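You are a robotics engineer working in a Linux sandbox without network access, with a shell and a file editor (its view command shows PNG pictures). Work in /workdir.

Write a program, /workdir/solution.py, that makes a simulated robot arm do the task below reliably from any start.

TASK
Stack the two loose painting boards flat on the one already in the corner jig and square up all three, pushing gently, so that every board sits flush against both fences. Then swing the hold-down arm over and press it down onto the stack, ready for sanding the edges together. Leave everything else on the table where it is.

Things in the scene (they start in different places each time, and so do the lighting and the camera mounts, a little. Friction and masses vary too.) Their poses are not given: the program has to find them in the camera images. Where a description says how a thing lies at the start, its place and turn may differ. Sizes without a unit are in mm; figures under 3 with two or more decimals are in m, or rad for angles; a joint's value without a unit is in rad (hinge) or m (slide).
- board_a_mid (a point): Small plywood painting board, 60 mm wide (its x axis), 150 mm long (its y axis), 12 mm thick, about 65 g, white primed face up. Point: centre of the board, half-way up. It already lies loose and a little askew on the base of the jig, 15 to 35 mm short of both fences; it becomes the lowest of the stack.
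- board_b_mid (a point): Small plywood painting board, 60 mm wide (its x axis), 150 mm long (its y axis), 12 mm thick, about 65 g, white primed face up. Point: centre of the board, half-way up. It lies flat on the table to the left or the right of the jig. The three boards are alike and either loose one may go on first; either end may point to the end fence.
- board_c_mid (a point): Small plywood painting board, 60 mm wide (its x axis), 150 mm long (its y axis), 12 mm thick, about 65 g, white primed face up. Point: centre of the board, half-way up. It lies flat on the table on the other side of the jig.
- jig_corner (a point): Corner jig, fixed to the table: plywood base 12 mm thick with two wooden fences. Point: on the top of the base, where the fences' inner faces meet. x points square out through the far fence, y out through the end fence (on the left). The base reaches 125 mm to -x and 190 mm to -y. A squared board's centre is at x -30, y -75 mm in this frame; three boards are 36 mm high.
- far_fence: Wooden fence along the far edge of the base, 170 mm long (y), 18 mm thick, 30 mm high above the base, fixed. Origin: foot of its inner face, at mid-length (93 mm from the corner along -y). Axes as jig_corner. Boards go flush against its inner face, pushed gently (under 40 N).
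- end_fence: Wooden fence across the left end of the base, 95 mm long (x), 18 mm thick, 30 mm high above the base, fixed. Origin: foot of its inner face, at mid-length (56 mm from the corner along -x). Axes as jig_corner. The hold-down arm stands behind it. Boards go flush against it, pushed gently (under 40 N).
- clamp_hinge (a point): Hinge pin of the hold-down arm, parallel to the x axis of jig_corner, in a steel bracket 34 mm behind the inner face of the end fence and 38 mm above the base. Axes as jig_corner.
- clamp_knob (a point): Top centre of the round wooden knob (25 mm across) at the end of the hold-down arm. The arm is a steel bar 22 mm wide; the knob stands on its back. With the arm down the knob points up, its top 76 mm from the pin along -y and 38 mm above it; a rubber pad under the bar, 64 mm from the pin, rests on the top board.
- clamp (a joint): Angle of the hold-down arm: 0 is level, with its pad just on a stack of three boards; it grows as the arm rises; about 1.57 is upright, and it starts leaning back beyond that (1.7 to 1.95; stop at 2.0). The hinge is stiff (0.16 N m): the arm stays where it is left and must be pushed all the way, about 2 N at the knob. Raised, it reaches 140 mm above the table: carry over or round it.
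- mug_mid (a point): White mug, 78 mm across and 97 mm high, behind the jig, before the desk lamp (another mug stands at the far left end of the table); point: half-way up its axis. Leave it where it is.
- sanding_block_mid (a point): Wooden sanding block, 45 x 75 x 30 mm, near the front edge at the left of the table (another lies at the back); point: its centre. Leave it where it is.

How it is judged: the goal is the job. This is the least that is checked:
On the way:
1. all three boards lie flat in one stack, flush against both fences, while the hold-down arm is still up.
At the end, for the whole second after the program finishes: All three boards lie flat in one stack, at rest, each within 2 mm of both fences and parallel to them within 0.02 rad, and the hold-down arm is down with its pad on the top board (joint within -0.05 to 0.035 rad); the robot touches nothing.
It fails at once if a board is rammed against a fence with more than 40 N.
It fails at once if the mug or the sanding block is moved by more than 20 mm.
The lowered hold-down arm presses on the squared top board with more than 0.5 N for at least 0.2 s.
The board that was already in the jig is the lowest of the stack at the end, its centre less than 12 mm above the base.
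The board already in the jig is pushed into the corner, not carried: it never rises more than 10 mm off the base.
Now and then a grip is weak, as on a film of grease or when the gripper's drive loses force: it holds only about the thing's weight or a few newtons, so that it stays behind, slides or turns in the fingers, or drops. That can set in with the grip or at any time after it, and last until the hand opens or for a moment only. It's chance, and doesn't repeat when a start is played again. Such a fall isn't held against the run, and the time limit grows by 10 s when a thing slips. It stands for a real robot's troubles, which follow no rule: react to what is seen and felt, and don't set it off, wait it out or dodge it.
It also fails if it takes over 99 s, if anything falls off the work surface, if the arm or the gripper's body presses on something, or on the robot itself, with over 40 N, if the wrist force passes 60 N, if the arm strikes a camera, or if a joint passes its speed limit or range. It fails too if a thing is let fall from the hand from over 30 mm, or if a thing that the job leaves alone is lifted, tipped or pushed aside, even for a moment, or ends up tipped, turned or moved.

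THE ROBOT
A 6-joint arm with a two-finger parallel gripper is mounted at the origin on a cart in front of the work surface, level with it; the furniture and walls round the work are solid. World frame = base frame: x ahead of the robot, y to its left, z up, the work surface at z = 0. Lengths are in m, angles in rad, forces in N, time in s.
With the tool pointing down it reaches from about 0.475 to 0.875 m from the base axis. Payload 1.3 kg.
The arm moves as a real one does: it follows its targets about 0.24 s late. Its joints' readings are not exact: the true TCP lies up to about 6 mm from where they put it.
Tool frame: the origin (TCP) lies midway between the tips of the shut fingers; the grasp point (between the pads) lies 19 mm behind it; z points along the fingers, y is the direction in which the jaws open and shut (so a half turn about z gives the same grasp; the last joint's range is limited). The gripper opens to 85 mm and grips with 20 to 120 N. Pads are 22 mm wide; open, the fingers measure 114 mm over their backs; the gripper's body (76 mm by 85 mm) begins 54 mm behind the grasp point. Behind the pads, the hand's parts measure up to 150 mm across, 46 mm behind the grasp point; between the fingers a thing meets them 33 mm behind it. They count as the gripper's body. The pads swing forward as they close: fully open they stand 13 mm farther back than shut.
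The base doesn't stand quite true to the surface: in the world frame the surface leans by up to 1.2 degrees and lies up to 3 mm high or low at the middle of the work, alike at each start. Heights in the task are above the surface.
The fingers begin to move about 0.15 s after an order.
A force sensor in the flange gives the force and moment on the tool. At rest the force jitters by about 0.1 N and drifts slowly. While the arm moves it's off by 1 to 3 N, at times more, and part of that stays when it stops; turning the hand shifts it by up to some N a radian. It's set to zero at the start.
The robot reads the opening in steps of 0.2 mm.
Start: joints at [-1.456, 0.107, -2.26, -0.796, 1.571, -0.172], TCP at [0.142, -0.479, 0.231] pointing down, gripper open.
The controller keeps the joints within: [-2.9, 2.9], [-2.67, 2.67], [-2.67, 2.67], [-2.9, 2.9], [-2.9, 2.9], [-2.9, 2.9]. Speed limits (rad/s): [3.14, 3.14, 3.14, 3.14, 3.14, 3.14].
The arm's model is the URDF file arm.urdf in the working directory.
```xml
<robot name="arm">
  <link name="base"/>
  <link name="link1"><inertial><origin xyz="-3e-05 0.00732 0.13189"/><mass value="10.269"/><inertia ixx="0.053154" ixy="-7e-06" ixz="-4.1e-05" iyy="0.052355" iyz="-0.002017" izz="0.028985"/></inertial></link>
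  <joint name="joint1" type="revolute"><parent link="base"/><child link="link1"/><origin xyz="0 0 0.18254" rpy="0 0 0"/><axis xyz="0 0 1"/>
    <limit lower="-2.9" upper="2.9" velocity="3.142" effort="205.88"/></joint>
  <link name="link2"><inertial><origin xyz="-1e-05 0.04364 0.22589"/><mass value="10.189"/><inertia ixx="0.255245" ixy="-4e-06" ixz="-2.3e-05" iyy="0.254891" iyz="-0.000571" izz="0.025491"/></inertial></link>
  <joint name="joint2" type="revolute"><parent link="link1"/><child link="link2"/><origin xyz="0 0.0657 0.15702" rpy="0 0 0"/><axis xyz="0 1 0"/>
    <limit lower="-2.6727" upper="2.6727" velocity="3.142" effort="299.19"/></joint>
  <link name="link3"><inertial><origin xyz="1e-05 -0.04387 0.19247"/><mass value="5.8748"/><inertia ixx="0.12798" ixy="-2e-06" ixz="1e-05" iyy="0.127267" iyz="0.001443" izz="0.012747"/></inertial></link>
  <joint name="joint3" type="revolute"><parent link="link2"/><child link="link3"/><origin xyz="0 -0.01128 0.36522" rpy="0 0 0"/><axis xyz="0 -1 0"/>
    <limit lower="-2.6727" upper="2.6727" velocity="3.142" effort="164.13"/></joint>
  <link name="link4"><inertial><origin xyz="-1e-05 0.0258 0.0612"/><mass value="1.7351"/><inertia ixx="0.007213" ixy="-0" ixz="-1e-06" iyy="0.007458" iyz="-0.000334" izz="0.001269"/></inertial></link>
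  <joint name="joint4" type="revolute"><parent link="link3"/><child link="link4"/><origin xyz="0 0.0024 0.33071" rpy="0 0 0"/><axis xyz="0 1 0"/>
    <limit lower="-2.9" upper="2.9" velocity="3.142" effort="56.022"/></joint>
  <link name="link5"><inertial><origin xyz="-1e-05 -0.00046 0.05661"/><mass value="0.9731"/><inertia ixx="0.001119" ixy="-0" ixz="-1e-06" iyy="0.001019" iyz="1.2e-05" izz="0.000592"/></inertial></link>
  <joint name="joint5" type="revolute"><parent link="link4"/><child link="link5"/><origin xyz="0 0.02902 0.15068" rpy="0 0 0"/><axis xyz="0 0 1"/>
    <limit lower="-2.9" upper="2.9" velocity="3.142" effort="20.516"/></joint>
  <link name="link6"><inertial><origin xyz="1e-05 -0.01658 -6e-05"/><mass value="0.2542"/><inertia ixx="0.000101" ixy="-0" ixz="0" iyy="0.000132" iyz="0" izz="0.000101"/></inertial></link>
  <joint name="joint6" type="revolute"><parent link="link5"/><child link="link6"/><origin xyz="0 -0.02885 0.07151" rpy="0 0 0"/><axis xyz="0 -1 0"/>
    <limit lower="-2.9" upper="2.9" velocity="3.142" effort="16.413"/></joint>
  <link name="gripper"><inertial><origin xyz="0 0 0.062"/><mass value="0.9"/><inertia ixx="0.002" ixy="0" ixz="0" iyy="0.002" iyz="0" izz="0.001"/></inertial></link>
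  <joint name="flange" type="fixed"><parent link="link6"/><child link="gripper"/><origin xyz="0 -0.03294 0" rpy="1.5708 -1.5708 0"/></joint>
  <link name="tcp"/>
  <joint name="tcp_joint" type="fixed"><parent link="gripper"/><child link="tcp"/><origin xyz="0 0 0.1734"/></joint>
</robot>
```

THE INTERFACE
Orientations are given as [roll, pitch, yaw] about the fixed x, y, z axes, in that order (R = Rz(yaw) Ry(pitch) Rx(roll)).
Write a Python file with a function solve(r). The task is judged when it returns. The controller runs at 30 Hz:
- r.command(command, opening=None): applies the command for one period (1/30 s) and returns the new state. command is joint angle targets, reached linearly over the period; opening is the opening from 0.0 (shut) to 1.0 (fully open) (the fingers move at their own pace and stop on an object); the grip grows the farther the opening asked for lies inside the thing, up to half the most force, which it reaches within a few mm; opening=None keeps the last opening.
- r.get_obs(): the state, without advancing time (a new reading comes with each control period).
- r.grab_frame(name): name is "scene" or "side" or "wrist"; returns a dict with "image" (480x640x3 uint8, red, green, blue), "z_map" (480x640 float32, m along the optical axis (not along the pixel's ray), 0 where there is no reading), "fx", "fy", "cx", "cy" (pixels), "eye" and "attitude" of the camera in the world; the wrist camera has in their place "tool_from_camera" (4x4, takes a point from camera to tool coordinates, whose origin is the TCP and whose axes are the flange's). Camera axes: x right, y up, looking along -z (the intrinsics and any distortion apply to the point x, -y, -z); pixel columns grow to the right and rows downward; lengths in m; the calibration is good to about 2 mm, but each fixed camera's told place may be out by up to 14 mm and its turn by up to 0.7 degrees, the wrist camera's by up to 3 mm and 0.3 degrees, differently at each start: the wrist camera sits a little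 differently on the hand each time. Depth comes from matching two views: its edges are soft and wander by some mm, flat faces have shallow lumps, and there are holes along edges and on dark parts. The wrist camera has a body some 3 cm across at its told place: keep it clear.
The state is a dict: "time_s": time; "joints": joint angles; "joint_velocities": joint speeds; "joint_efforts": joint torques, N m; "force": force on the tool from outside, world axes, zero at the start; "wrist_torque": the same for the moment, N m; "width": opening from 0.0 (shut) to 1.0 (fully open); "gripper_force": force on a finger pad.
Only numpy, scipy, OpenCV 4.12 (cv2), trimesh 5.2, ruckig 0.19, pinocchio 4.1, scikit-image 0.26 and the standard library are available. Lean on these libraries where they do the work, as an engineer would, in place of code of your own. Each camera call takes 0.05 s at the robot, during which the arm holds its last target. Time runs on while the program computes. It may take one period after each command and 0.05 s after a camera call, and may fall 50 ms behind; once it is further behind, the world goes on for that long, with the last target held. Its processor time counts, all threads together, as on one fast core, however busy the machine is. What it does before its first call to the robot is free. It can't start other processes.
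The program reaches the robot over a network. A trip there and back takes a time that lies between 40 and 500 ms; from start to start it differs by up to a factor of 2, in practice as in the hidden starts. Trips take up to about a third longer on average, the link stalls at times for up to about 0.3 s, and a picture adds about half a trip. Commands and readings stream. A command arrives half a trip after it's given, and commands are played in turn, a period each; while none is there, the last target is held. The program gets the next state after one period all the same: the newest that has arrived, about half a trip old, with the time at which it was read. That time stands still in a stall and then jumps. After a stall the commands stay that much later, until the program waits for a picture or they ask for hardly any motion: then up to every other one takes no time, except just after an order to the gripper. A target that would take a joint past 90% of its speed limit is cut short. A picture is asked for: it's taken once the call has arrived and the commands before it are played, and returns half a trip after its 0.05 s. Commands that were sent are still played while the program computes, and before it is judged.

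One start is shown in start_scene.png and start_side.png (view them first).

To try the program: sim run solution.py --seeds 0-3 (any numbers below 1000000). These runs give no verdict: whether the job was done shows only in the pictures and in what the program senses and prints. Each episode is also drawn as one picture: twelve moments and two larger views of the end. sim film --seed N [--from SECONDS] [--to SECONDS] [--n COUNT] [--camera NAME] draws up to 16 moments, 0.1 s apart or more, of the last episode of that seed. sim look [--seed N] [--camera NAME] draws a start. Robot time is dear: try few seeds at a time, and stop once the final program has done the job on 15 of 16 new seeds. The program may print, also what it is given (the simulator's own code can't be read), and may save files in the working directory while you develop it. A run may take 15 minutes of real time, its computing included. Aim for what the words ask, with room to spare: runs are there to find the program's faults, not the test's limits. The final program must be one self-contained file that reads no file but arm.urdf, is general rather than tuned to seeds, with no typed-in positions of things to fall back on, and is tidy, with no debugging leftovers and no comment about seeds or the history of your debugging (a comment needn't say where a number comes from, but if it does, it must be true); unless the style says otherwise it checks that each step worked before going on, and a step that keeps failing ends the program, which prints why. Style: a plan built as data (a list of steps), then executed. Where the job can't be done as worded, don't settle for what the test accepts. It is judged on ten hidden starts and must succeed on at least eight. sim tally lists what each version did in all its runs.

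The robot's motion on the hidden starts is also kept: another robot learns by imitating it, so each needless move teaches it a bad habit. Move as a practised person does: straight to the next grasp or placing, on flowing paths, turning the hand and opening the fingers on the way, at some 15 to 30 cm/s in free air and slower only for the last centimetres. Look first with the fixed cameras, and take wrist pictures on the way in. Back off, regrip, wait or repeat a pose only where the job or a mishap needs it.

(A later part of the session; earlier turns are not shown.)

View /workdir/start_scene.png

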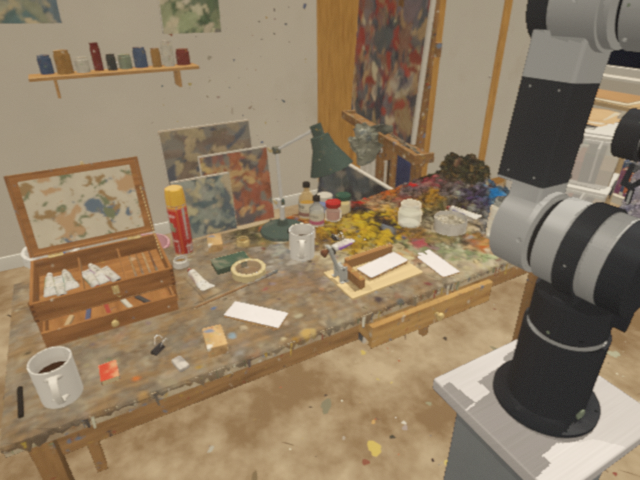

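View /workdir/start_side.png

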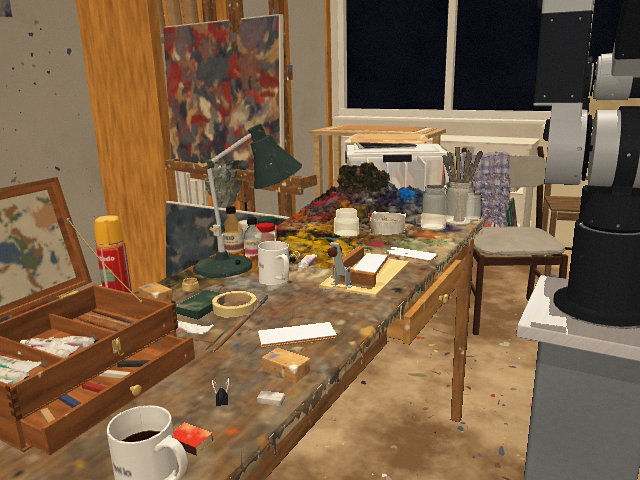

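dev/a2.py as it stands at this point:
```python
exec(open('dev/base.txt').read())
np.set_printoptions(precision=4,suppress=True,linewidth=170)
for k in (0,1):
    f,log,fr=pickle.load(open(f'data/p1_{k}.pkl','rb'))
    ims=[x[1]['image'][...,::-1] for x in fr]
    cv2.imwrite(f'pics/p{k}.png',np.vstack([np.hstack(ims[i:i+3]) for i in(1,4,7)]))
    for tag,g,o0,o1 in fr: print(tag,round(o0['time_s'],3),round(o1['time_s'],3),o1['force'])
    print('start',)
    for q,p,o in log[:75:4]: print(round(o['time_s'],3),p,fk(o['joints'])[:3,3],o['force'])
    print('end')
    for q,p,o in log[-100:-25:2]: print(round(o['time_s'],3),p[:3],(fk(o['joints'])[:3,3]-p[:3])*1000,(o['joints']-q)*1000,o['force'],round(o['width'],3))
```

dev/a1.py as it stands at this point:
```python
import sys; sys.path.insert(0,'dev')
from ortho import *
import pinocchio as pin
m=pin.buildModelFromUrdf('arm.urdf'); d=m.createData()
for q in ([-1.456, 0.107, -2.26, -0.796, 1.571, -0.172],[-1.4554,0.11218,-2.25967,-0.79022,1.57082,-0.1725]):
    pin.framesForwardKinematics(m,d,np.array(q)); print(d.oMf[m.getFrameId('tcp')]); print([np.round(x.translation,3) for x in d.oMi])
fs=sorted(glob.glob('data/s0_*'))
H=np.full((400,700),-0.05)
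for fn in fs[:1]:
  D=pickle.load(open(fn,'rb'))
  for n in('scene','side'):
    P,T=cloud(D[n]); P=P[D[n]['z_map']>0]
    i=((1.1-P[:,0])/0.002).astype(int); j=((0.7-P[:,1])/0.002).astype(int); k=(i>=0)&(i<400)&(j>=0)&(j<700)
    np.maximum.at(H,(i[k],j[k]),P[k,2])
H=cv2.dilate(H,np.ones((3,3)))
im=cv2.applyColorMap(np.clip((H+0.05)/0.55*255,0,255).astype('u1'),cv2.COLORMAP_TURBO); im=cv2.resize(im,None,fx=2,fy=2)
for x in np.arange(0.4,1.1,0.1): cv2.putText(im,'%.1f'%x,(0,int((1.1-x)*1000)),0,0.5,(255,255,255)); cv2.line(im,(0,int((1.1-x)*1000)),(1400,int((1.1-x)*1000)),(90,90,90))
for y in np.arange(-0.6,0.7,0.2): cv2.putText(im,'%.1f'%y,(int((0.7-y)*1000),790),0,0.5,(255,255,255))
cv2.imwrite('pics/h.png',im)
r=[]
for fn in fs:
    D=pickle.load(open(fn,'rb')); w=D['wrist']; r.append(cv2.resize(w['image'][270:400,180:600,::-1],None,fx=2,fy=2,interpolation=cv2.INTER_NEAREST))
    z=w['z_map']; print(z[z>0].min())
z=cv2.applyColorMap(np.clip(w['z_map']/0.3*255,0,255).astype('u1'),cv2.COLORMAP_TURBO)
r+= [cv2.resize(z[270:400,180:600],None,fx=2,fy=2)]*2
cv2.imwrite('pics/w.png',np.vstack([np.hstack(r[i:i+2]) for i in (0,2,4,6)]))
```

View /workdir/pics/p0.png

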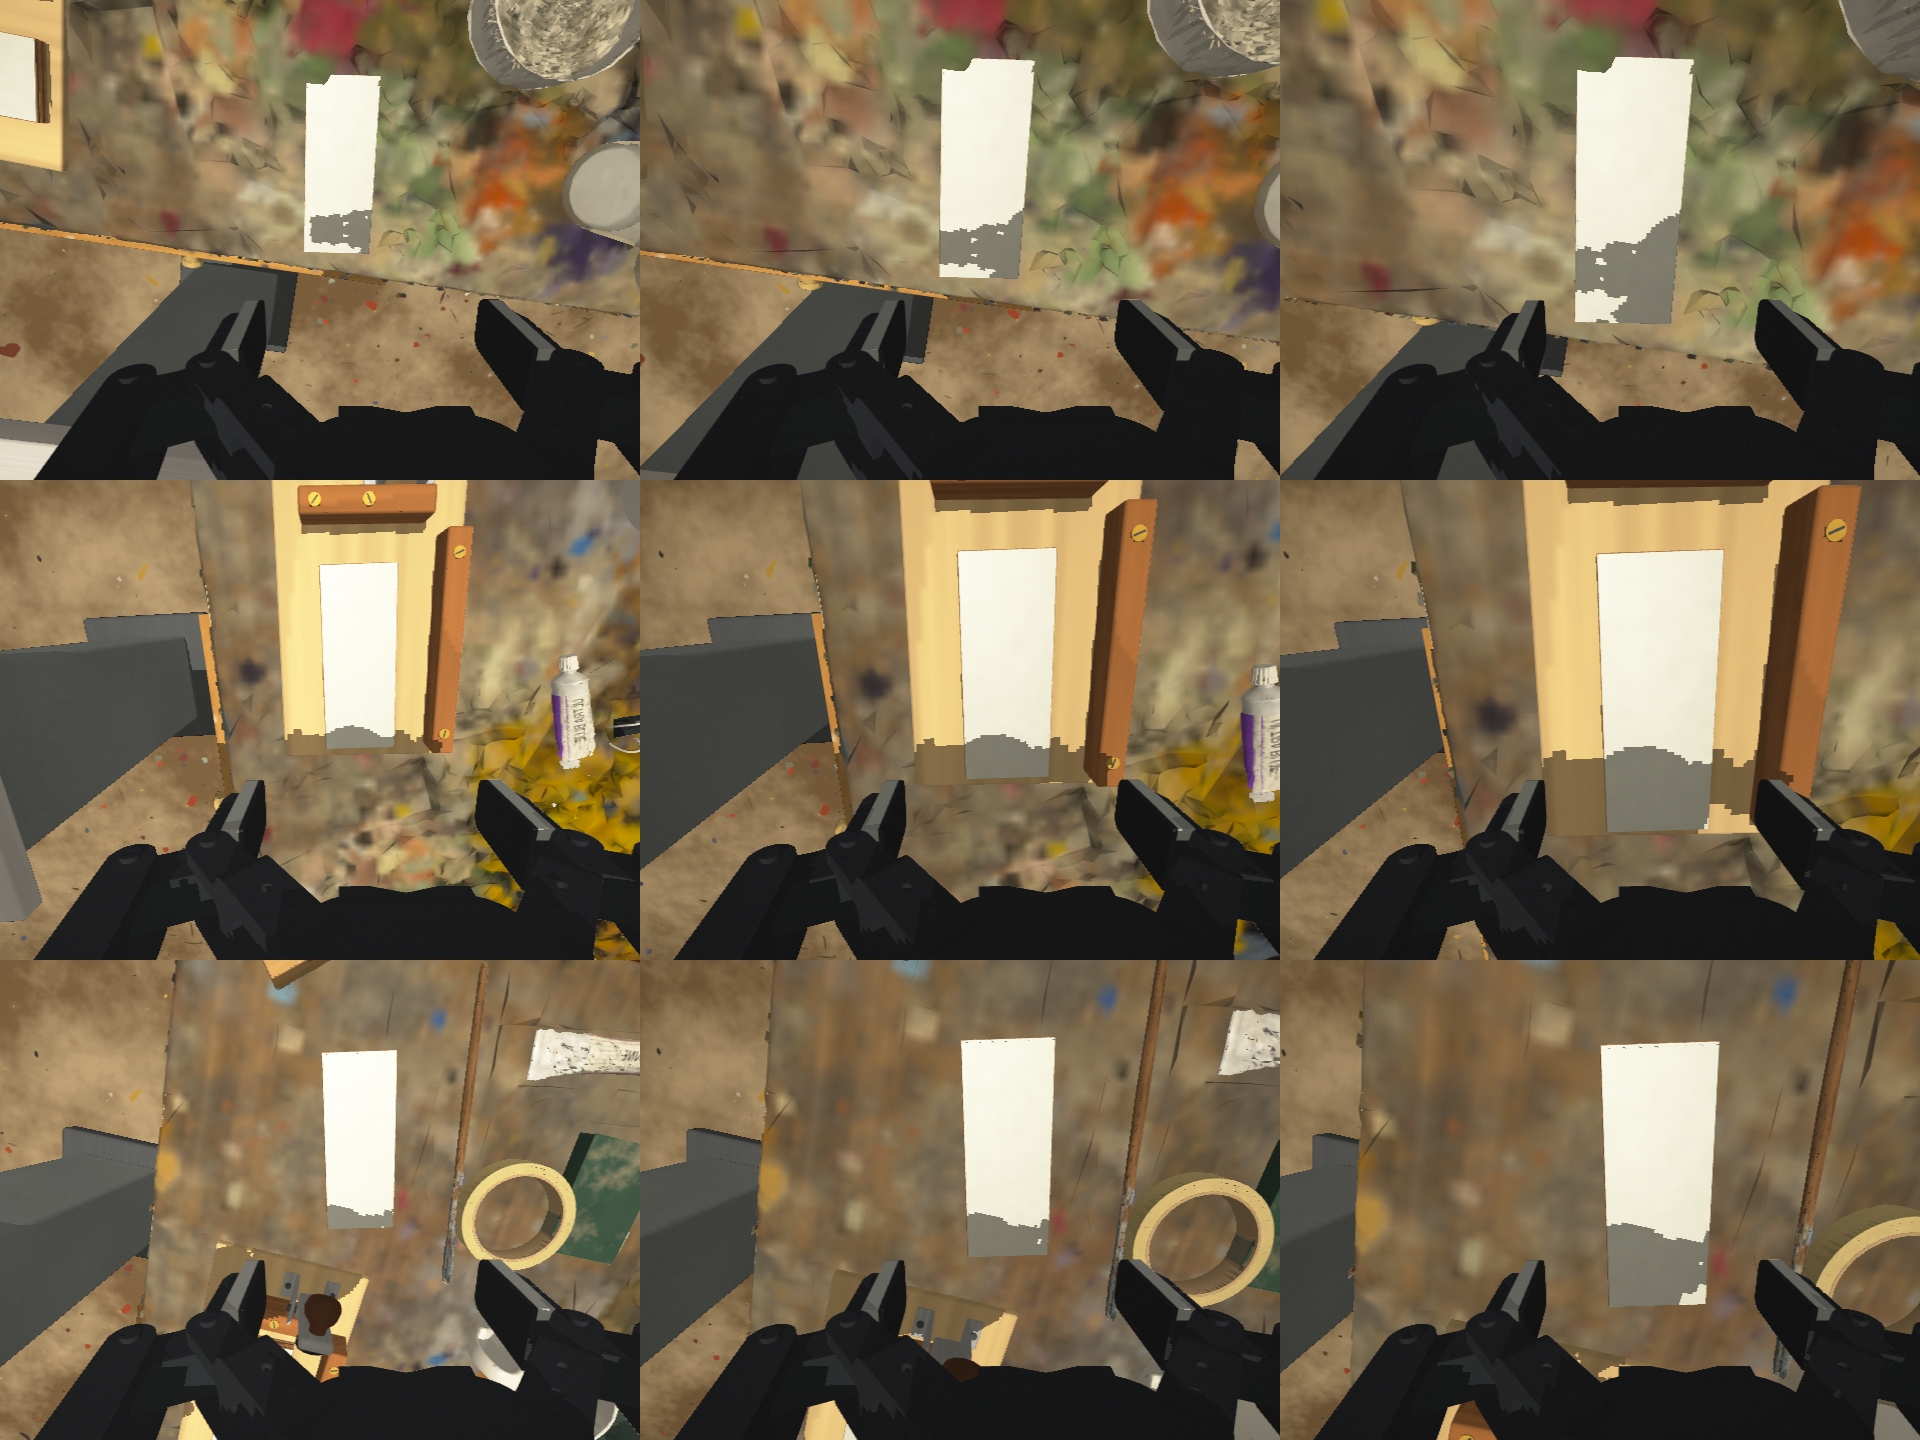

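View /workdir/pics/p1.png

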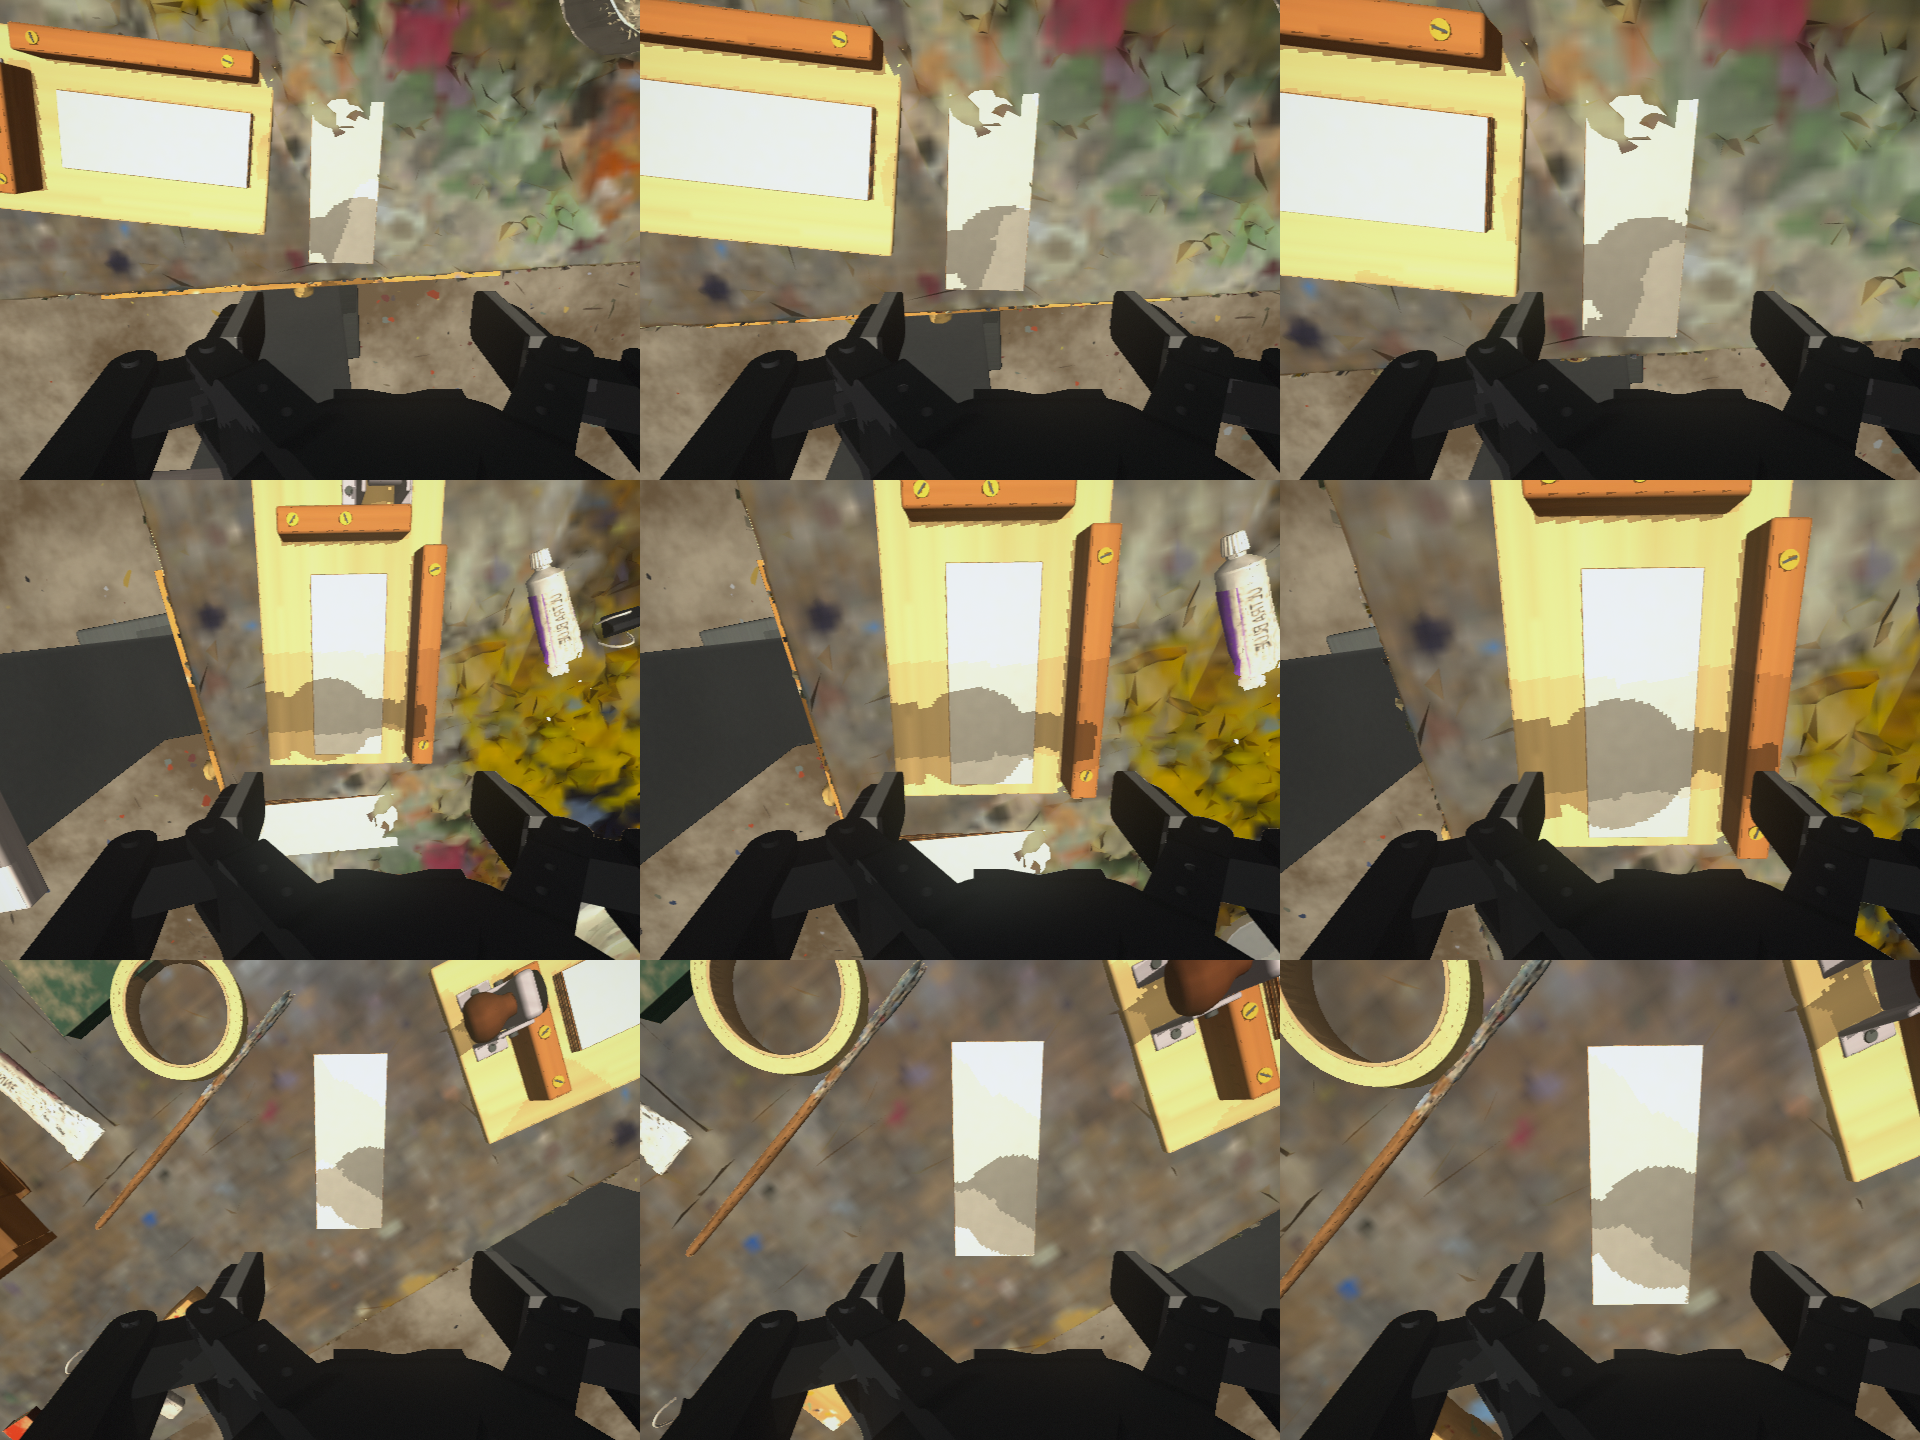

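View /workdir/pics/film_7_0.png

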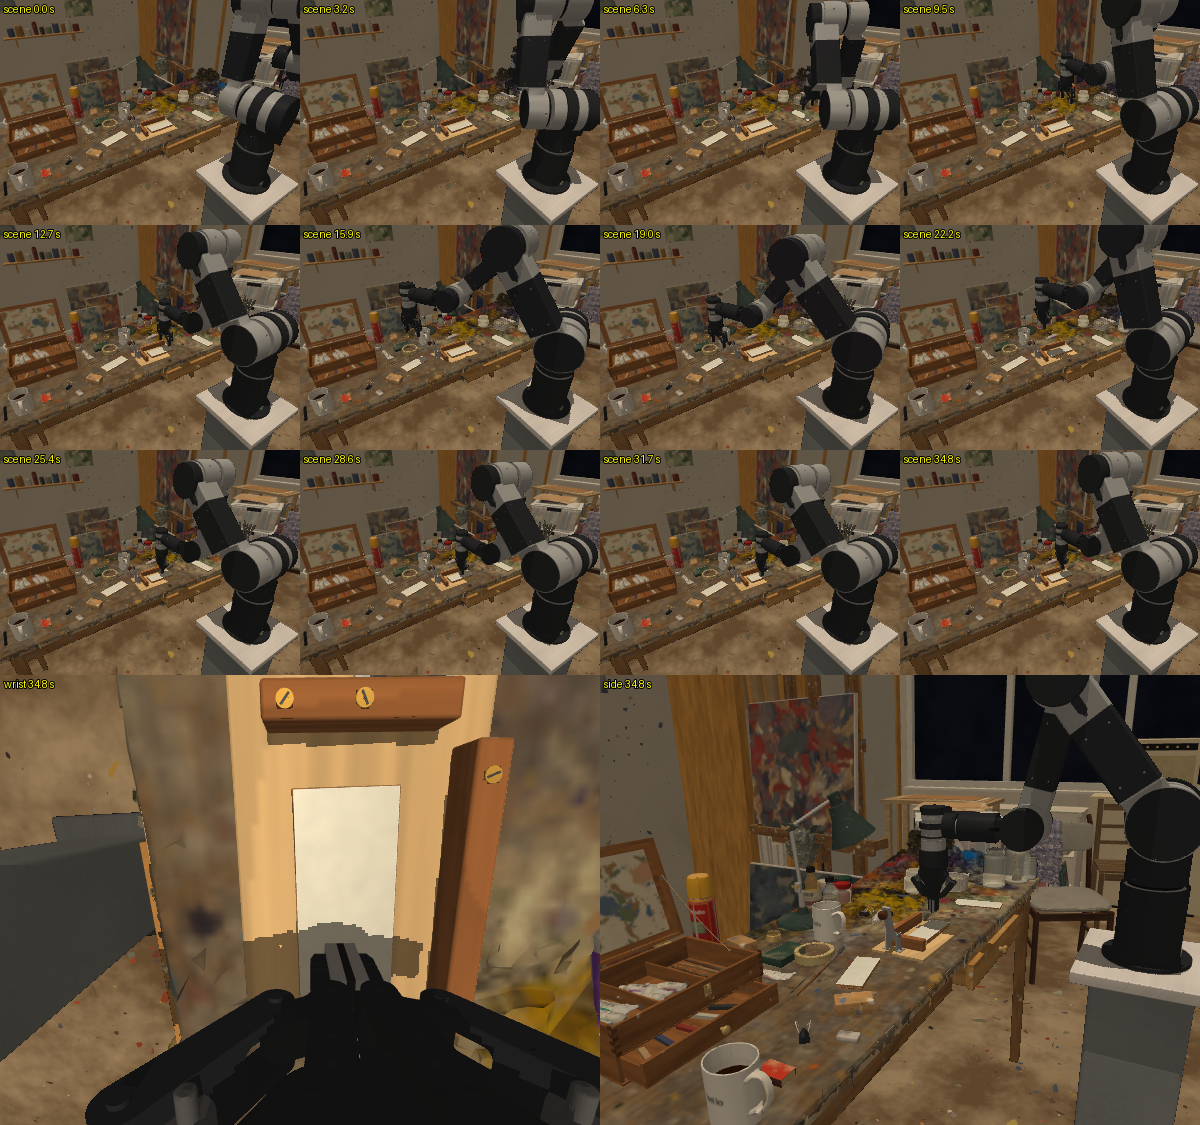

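```bash
cd /workdir; cat > dev/vis.py <<'E'
exec(open('dev/base.txt').read())
from scipy.optimize import least_squares
np.set_printoptions(precision=3,suppress=True,linewidth=170)
def pose(x=0,y=0,z=0,yaw=0,pitch=0,roll=0):
    T=np.eye(4); T[:3,:3]=Rot.from_euler('xyz',[roll,pitch,yaw]).as_matrix(); T[:3,3]=x,y,z; return T
def apply(T,p): return np.asarray(p)@T[:3,:3].T+T[:3,3]
class View:
    def __init__(s,f,T):
        s.f=f; s.T=T; s.im=f['image'].astype('f4')+8
    def project(s,P):
        p=(P-s.T[:3,3])@s.T[:3,:3]; f=s.f
        return np.stack([f['cx']-f['fx']*p[...,0]/p[...,2],f['cy']+f['fy']*p[...,1]/p[...,2]],-1)
    def sample(s,uv): return cv2.remap(s.im,uv.astype('f4'),None,cv2.INTER_LINEAR,borderMode=cv2.BORDER_REPLICATE)
def edge(a,b,out,step=0.002):
    n=max(3,int(np.linalg.norm(np.subtract(a,b))/step)); return np.linspace(a,b,n),np.tile(np.subtract(b,a)/np.linalg.norm(np.subtract(b,a)),(n,1)),np.tile(out,(n,1))
def find(view,T,E,feat,rad):
    P,D,O=E; uv=view.project(apply(T,P)); t=view.project(apply(T,P+1e-4*D))-uv; n=t[:,::-1]*[1,-1]; n/=np.linalg.norm(n,axis=1)[:,None]
    n*=np.sign(np.sum(n*(view.project(apply(T,P+1e-4*O))-uv),1))[:,None]
    k=np.arange(-rad-1,rad+1.01,0.5); pr=feat(view.sample(uv[:,None]+k[:,None]*n[:,None]))
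    g=pr[:,:-4]-pr[:,4:]; i=g.argmax(1); r=np.arange(len(i)); ok=(i>0)&(i<g.shape[1]-1); i=np.clip(i,1,g.shape[1]-2)
    w=np.maximum(g-0.5*g[r,i][:,None],0)*(np.abs(np.arange(g.shape[1])-i[:,None])<=4)
    off=(w*k[2:-2]).sum(1)/(w.sum(1)+1e-9)
    return uv+off[:,None]*n,n,ok&(g[r,i]>0.15*np.abs(pr[r,i]))
def fit(view,T,E,feat,dof,rads=(12,6,3,2)):
    for rad in rads:
        uv,n,ok=find(view,T,E,feat,rad)
        res=lambda x:np.sum((view.project(apply(T@pose(**dict(zip(dof,x))),E[0][ok]))-uv[ok])*n[ok],1)
        s=least_squares(res,np.zeros(len(dof)),loss='cauchy',f_scale=rad/6,x_scale=1e-3); T=T@pose(**dict(zip(dof,s.x)))
    return T,(np.abs(s.fun)<0.7).sum()/len(ok),np.median(np.abs(s.fun))
def cat(es): return [np.vstack(x) for x in zip(*es)]
def rect(a=.075,b=.03): return cat([edge([-a+.002,s*b,0],[a-.002,s*b,0],[0,s,0]) for s in(1,-1)]+[edge([s*a,-b+.002,0],[s*a,b-.002,0],[s,0,0],.001) for s in(1,-1)])
def pads(zt=-.0132,w=.0425):
    es=[]
    for s in(1,-1):
        es+=[edge([.011,s*(w+.002),zt],[.011,s*(w+.006),zt],[0,0,1],.0004),edge([-.007,s*w,zt],[.007,s*w,zt],[0,-s,0],.001),edge([-.011,s*w,zt-.004],[-.011,s*w,zt-.02],[0,-s,0],.001)]
    return cat(es)
if __name__=='__main__':
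  frames=[pickle.load(open(fn,'rb'))['wrist'] for fn in sorted(glob.glob('data/s0_*'))]
  ims=[]
  for f in frames:
    v=View(f,f['tool_from_camera']); T,q,m=fit(v,np.eye(4),pads(),lambda c:-c[...,0],'x y z'.split()); print(T[:3,3]*1000,q,m)
    im=cv2.resize(f['image'][270:400,180:600,::-1],None,fx=4,fy=4,interpolation=cv2.INTER_NEAREST)
    for u in (v.project(apply(T,pads()[0]))-[180,270]+.5)*4: cv2.circle(im,tuple(u.astype(int)),1,(0,0,255),-1)
    ims.append(im)
  cv2.imwrite('pics/w.png',np.vstack(ims[:3]))
  for k in(0,1):
    f,log,fr=pickle.load(open(f'data/p1_{k}.pkl','rb')); B=coarse(f)
    g=fr[0][1]; C=fit(View(g,g['tool_from_camera']),np.eye(4),pads(),lambda c:-c[...,0],'x y z'.split())[0]; print('cal',C[:3,3]*1000)
    for bias in (np.zeros(6),fr[0][3]['joints']-[-1.456, 0.107, -2.26, -0.796, 1.571, -0.172]):
      print('bias',bias*1000, 'touch z',fk(fr[-1][3]['joints']-bias)[2,3]*1000)
      for tag,g,o0,o1 in fr[1:10]:
        i=int(tag[1]); v=View(g,fk(o1['joints']-bias)@np.linalg.inv(C)@g['tool_from_camera'])
        if tag.endswith('17'):
            T=pose(B[i][0],B[i][1],.024 if i==1 else .012,B[i][2])
            T=fit(v,T,rect(),lambda c:c[...,2],'x y yaw'.split(),(30,20,12))[0]
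        T,q,m=fit(v,T,rect(),lambda c:c[...,2],'x y z yaw'.split())
        P,_=cloud(g,np.linalg.inv(T)@v.T); kk=(np.abs(P[...,0])<.065)&(np.abs(P[...,1])<.022)&(np.abs(P[...,2])<.01); Q=P[kk]
        c=np.linalg.lstsq(np.c_[Q[:,:2],np.ones(len(Q))],Q[:,2],rcond=None)[0]; sl=T[:2,:2]@c[:2]
        T6=fit(v,T,rect(),lambda c:c[...,2],'x y z yaw pitch roll'.split(),(3,2))[0]
        print(tag,T[:3,3]*1000,np.round(np.arctan2(T[1,0],T[0,0]),4),round(q,2),round(m,2),'depth slope,dz',sl*1000,round(c[2]*1000,2),'edge slope',-T6[:2,2]*1000)
E
python dev/vis.py
```

View /workdir/pics/w.png

```text
[-2.195 -1.618 -1.338] 0.46153846153846156 0.36492458331813676
[-3.262  0.754 -0.767] 0.5512820512820513 0.22265175436602747
[-0.929  0.456 -2.099] 0.5897435897435898 0.2530742902113848
[-2.37   1.142 -1.863] 0.5897435897435898 0.30903372743894825
[-0.534  0.427  1.552] 0.48717948717948717 0.31918867295481923
[0.996 1.135 0.343] 0.5769230769230769 0.19627636198509985
cal [-2.372  1.142 -1.856]
bias [0. 0. 0. 0. 0. 0.] touch z 23.080526227629683
b0_0.17 [ 495.541 -198.014    2.204] 0.1425 0.8 0.18 depth slope,dz [-1.643 16.914] 2.82 edge slope [-25.256  18.873]
b0_0.11 [ 495.409 -198.491    2.994] 0.1456 0.68 0.26 depth slope,dz [-2.731 17.355] 2.27 edge slope [-32.167  14.205]
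b0_0.06 [ 496.099 -199.005    1.826] 0.1396 0.59 0.13 depth slope,dz [-2.144 17.071] 3.95 edge slope [3.878 7.05 ]
b1_0.17 [521.979 114.256  17.954] 1.5596 0.99 0.2 depth slope,dz [-5.486 10.413] 3.05 edge slope [-28.039 -14.431]
b1_0.11 [522.068 113.946  18.725] 1.5596 0.93 0.29 depth slope,dz [-6.222 10.494] 2.47 edge slope [-23.778 -15.365]
b1_0.06 [522.589 113.705  19.502] 1.5606 0.86 0.24 depth slope,dz [-7.002 10.377] 2.05 edge slope [-14.377 -11.293]
b2_0.17 [567.098 391.452   7.858] 1.8347 1.0 0.16 depth slope,dz [-4.867  8.466] 2.84 edge slope [-16.338  -9.64 ]
b2_0.11 [567.403 391.455   8.14 ] 1.8343 0.99 0.21 depth slope,dz [-7.665  6.371] 2.53 edge slope [-17.942 -14.102]
b2_0.06 [567.846 391.368   8.706] 1.8347 0.96 0.28 depth slope,dz [-8.365  6.15 ] 2.18 edge slope [-15.46  -10.182]
bias [ 0.554  5.169  0.398  5.779 -0.186 -0.478] touch z 26.954866599341127
b0_0.17 [ 498.72  -200.44     6.088] 0.1411 0.8 0.17 depth slope,dz [ 7.098 11.003] 2.94 edge slope [-16.082  14.956]
b0_0.11 [ 498.347 -200.733    6.893] 0.1432 0.7 0.22 depth slope,dz [ 6.014 11.431] 2.39 edge slope [-23.277   9.633]
b0_0.06 [ 498.704 -201.081    6.242] 0.139 0.57 0.13 depth slope,dz [ 6.663 11.327] 3.56 edge slope [-6.425 38.43 ]
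b1_0.17 [525.703 113.968  21.871] 1.5582 1.0 0.17 depth slope,dz [ 5.036 10.396] 3.03 edge slope [-17.343 -14.201]
b1_0.11 [525.451 113.656  22.633] 1.5577 0.98 0.25 depth slope,dz [ 4.353 10.503] 2.49 edge slope [-13.113 -15.367]
b1_0.06 [525.694 113.476  23.415] 1.5585 0.92 0.24 depth slope,dz [ 3.507 10.594] 2.1 edge slope [ -3.854 -11.127]
b2_0.17 [570.717 392.815  12.567] 1.8335 1.0 0.15 depth slope,dz [ 4.606 13.08 ] 2.87 edge slope [-6.783 -5.216]
b2_0.11 [570.735 392.671  12.876] 1.8331 1.0 0.17 depth slope,dz [ 1.808 10.965] 2.55 edge slope [-8.084 -9.535]
b2_0.06 [570.911 392.503  13.426] 1.8333 0.96 0.19 depth slope,dz [ 1.015 10.885] 2.22 edge slope [-5.983 -5.395]
cal [-0.543  0.429  1.556]
bias [0. 0. 0. 0. 0. 0.] touch z 22.66016792839387
b0_0.17 [ 486.249 -104.644    0.299] 3.0594 0.52 0.21 depth slope,dz [-4.731 31.985] 7.26 edge slope [-15.913 281.257]
b0_0.11 [ 488.627 -105.89    -8.61 ] 3.0386 0.35 0.42 depth slope,dz [0. 0.] 0.0 edge slope [99.416 11.957]
b0_0.06 [ 487.934 -105.129   -4.791] 3.0593 0.48 0.18 depth slope,dz [ 0.25  -3.806] 9.87 edge slope [69.65  18.707]
b1_0.17 [536.241  45.514  17.036] 1.4077 0.95 0.27 depth slope,dz [-3.55   9.867] 4.43 edge slope [ 24.205 -40.181]
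b1_0.11 [536.066  45.494  17.572] 1.406 0.9 0.3 depth slope,dz [-3.028 10.702] 3.84 edge slope [  9.705 -26.404]
b1_0.06 [536.46   45.138  18.976] 1.4072 0.86 0.28 depth slope,dz [-4.429 10.901] 2.76 edge slope [  0.481 -15.831]
b2_0.17 [556.338 310.598   8.349] 2.5592 0.96 0.25 depth slope,dz [-3.313 13.109] 2.58 edge slope [ 9.258 49.109]
b2_0.11 [556.432 310.235   8.782] 2.5555 0.81 0.27 depth slope,dz [-5.56   9.624] 2.05 edge slope [-37.219  16.19 ]
b2_0.06 [556.902 310.38    9.494] 2.5612 0.75 0.27 depth slope,dz [-5.296 10.197] 1.61 edge slope [-8.864 32.938]
bias [ 0.564  5.146  0.346  5.754 -0.174 -0.512] touch z 26.599902327515355
b0_0.17 [ 496.705 -106.978    4.317] 3.0588 0.68 0.18 depth slope,dz [ 5.75  27.917] 7.08 edge slope [ 2.183 30.541]
b0_0.11 [ 496.381 -107.286    5.562] 3.0577 0.63 0.18 depth slope,dz [ 6.818 26.042] 6.05 edge slope [ 4.383 13.839]
b0_0.06 [ 496.019 -107.471    7.011] 3.0586 0.64 0.16 depth slope,dz [ 5.645 26.636] 4.95 edge slope [ 5.034 16.37 ]
b1_0.17 [539.941  44.812  20.774] 1.4064 0.94 0.27 depth slope,dz [6.857 8.65 ] 4.58 edge slope [ 34.473 -41.3  ]
b1_0.11 [539.459  44.821  21.378] 1.4052 0.86 0.24 depth slope,dz [7.485 9.504] 3.94 edge slope [ 20.087 -27.513]
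b1_0.06 [539.513  44.573  22.738] 1.4058 0.89 0.26 depth slope,dz [6.153 9.884] 2.93 edge slope [ 10.868 -16.87 ]
b2_0.17 [559.953 311.834  12.759] 2.5576 0.95 0.23 depth slope,dz [ 6.327 17.618] 2.65 edge slope [18.468 53.213]
b2_0.11 [559.794 311.348  13.127] 2.5542 0.82 0.25 depth slope,dz [ 4.005 14.063] 2.2 edge slope [-27.76   20.612]
b2_0.06 [559.761 310.863  13.544] 2.5568 0.71 0.28 depth slope,dz [ 4.317 14.428] 2.03 edge slope [ 1.331 37.592]
```

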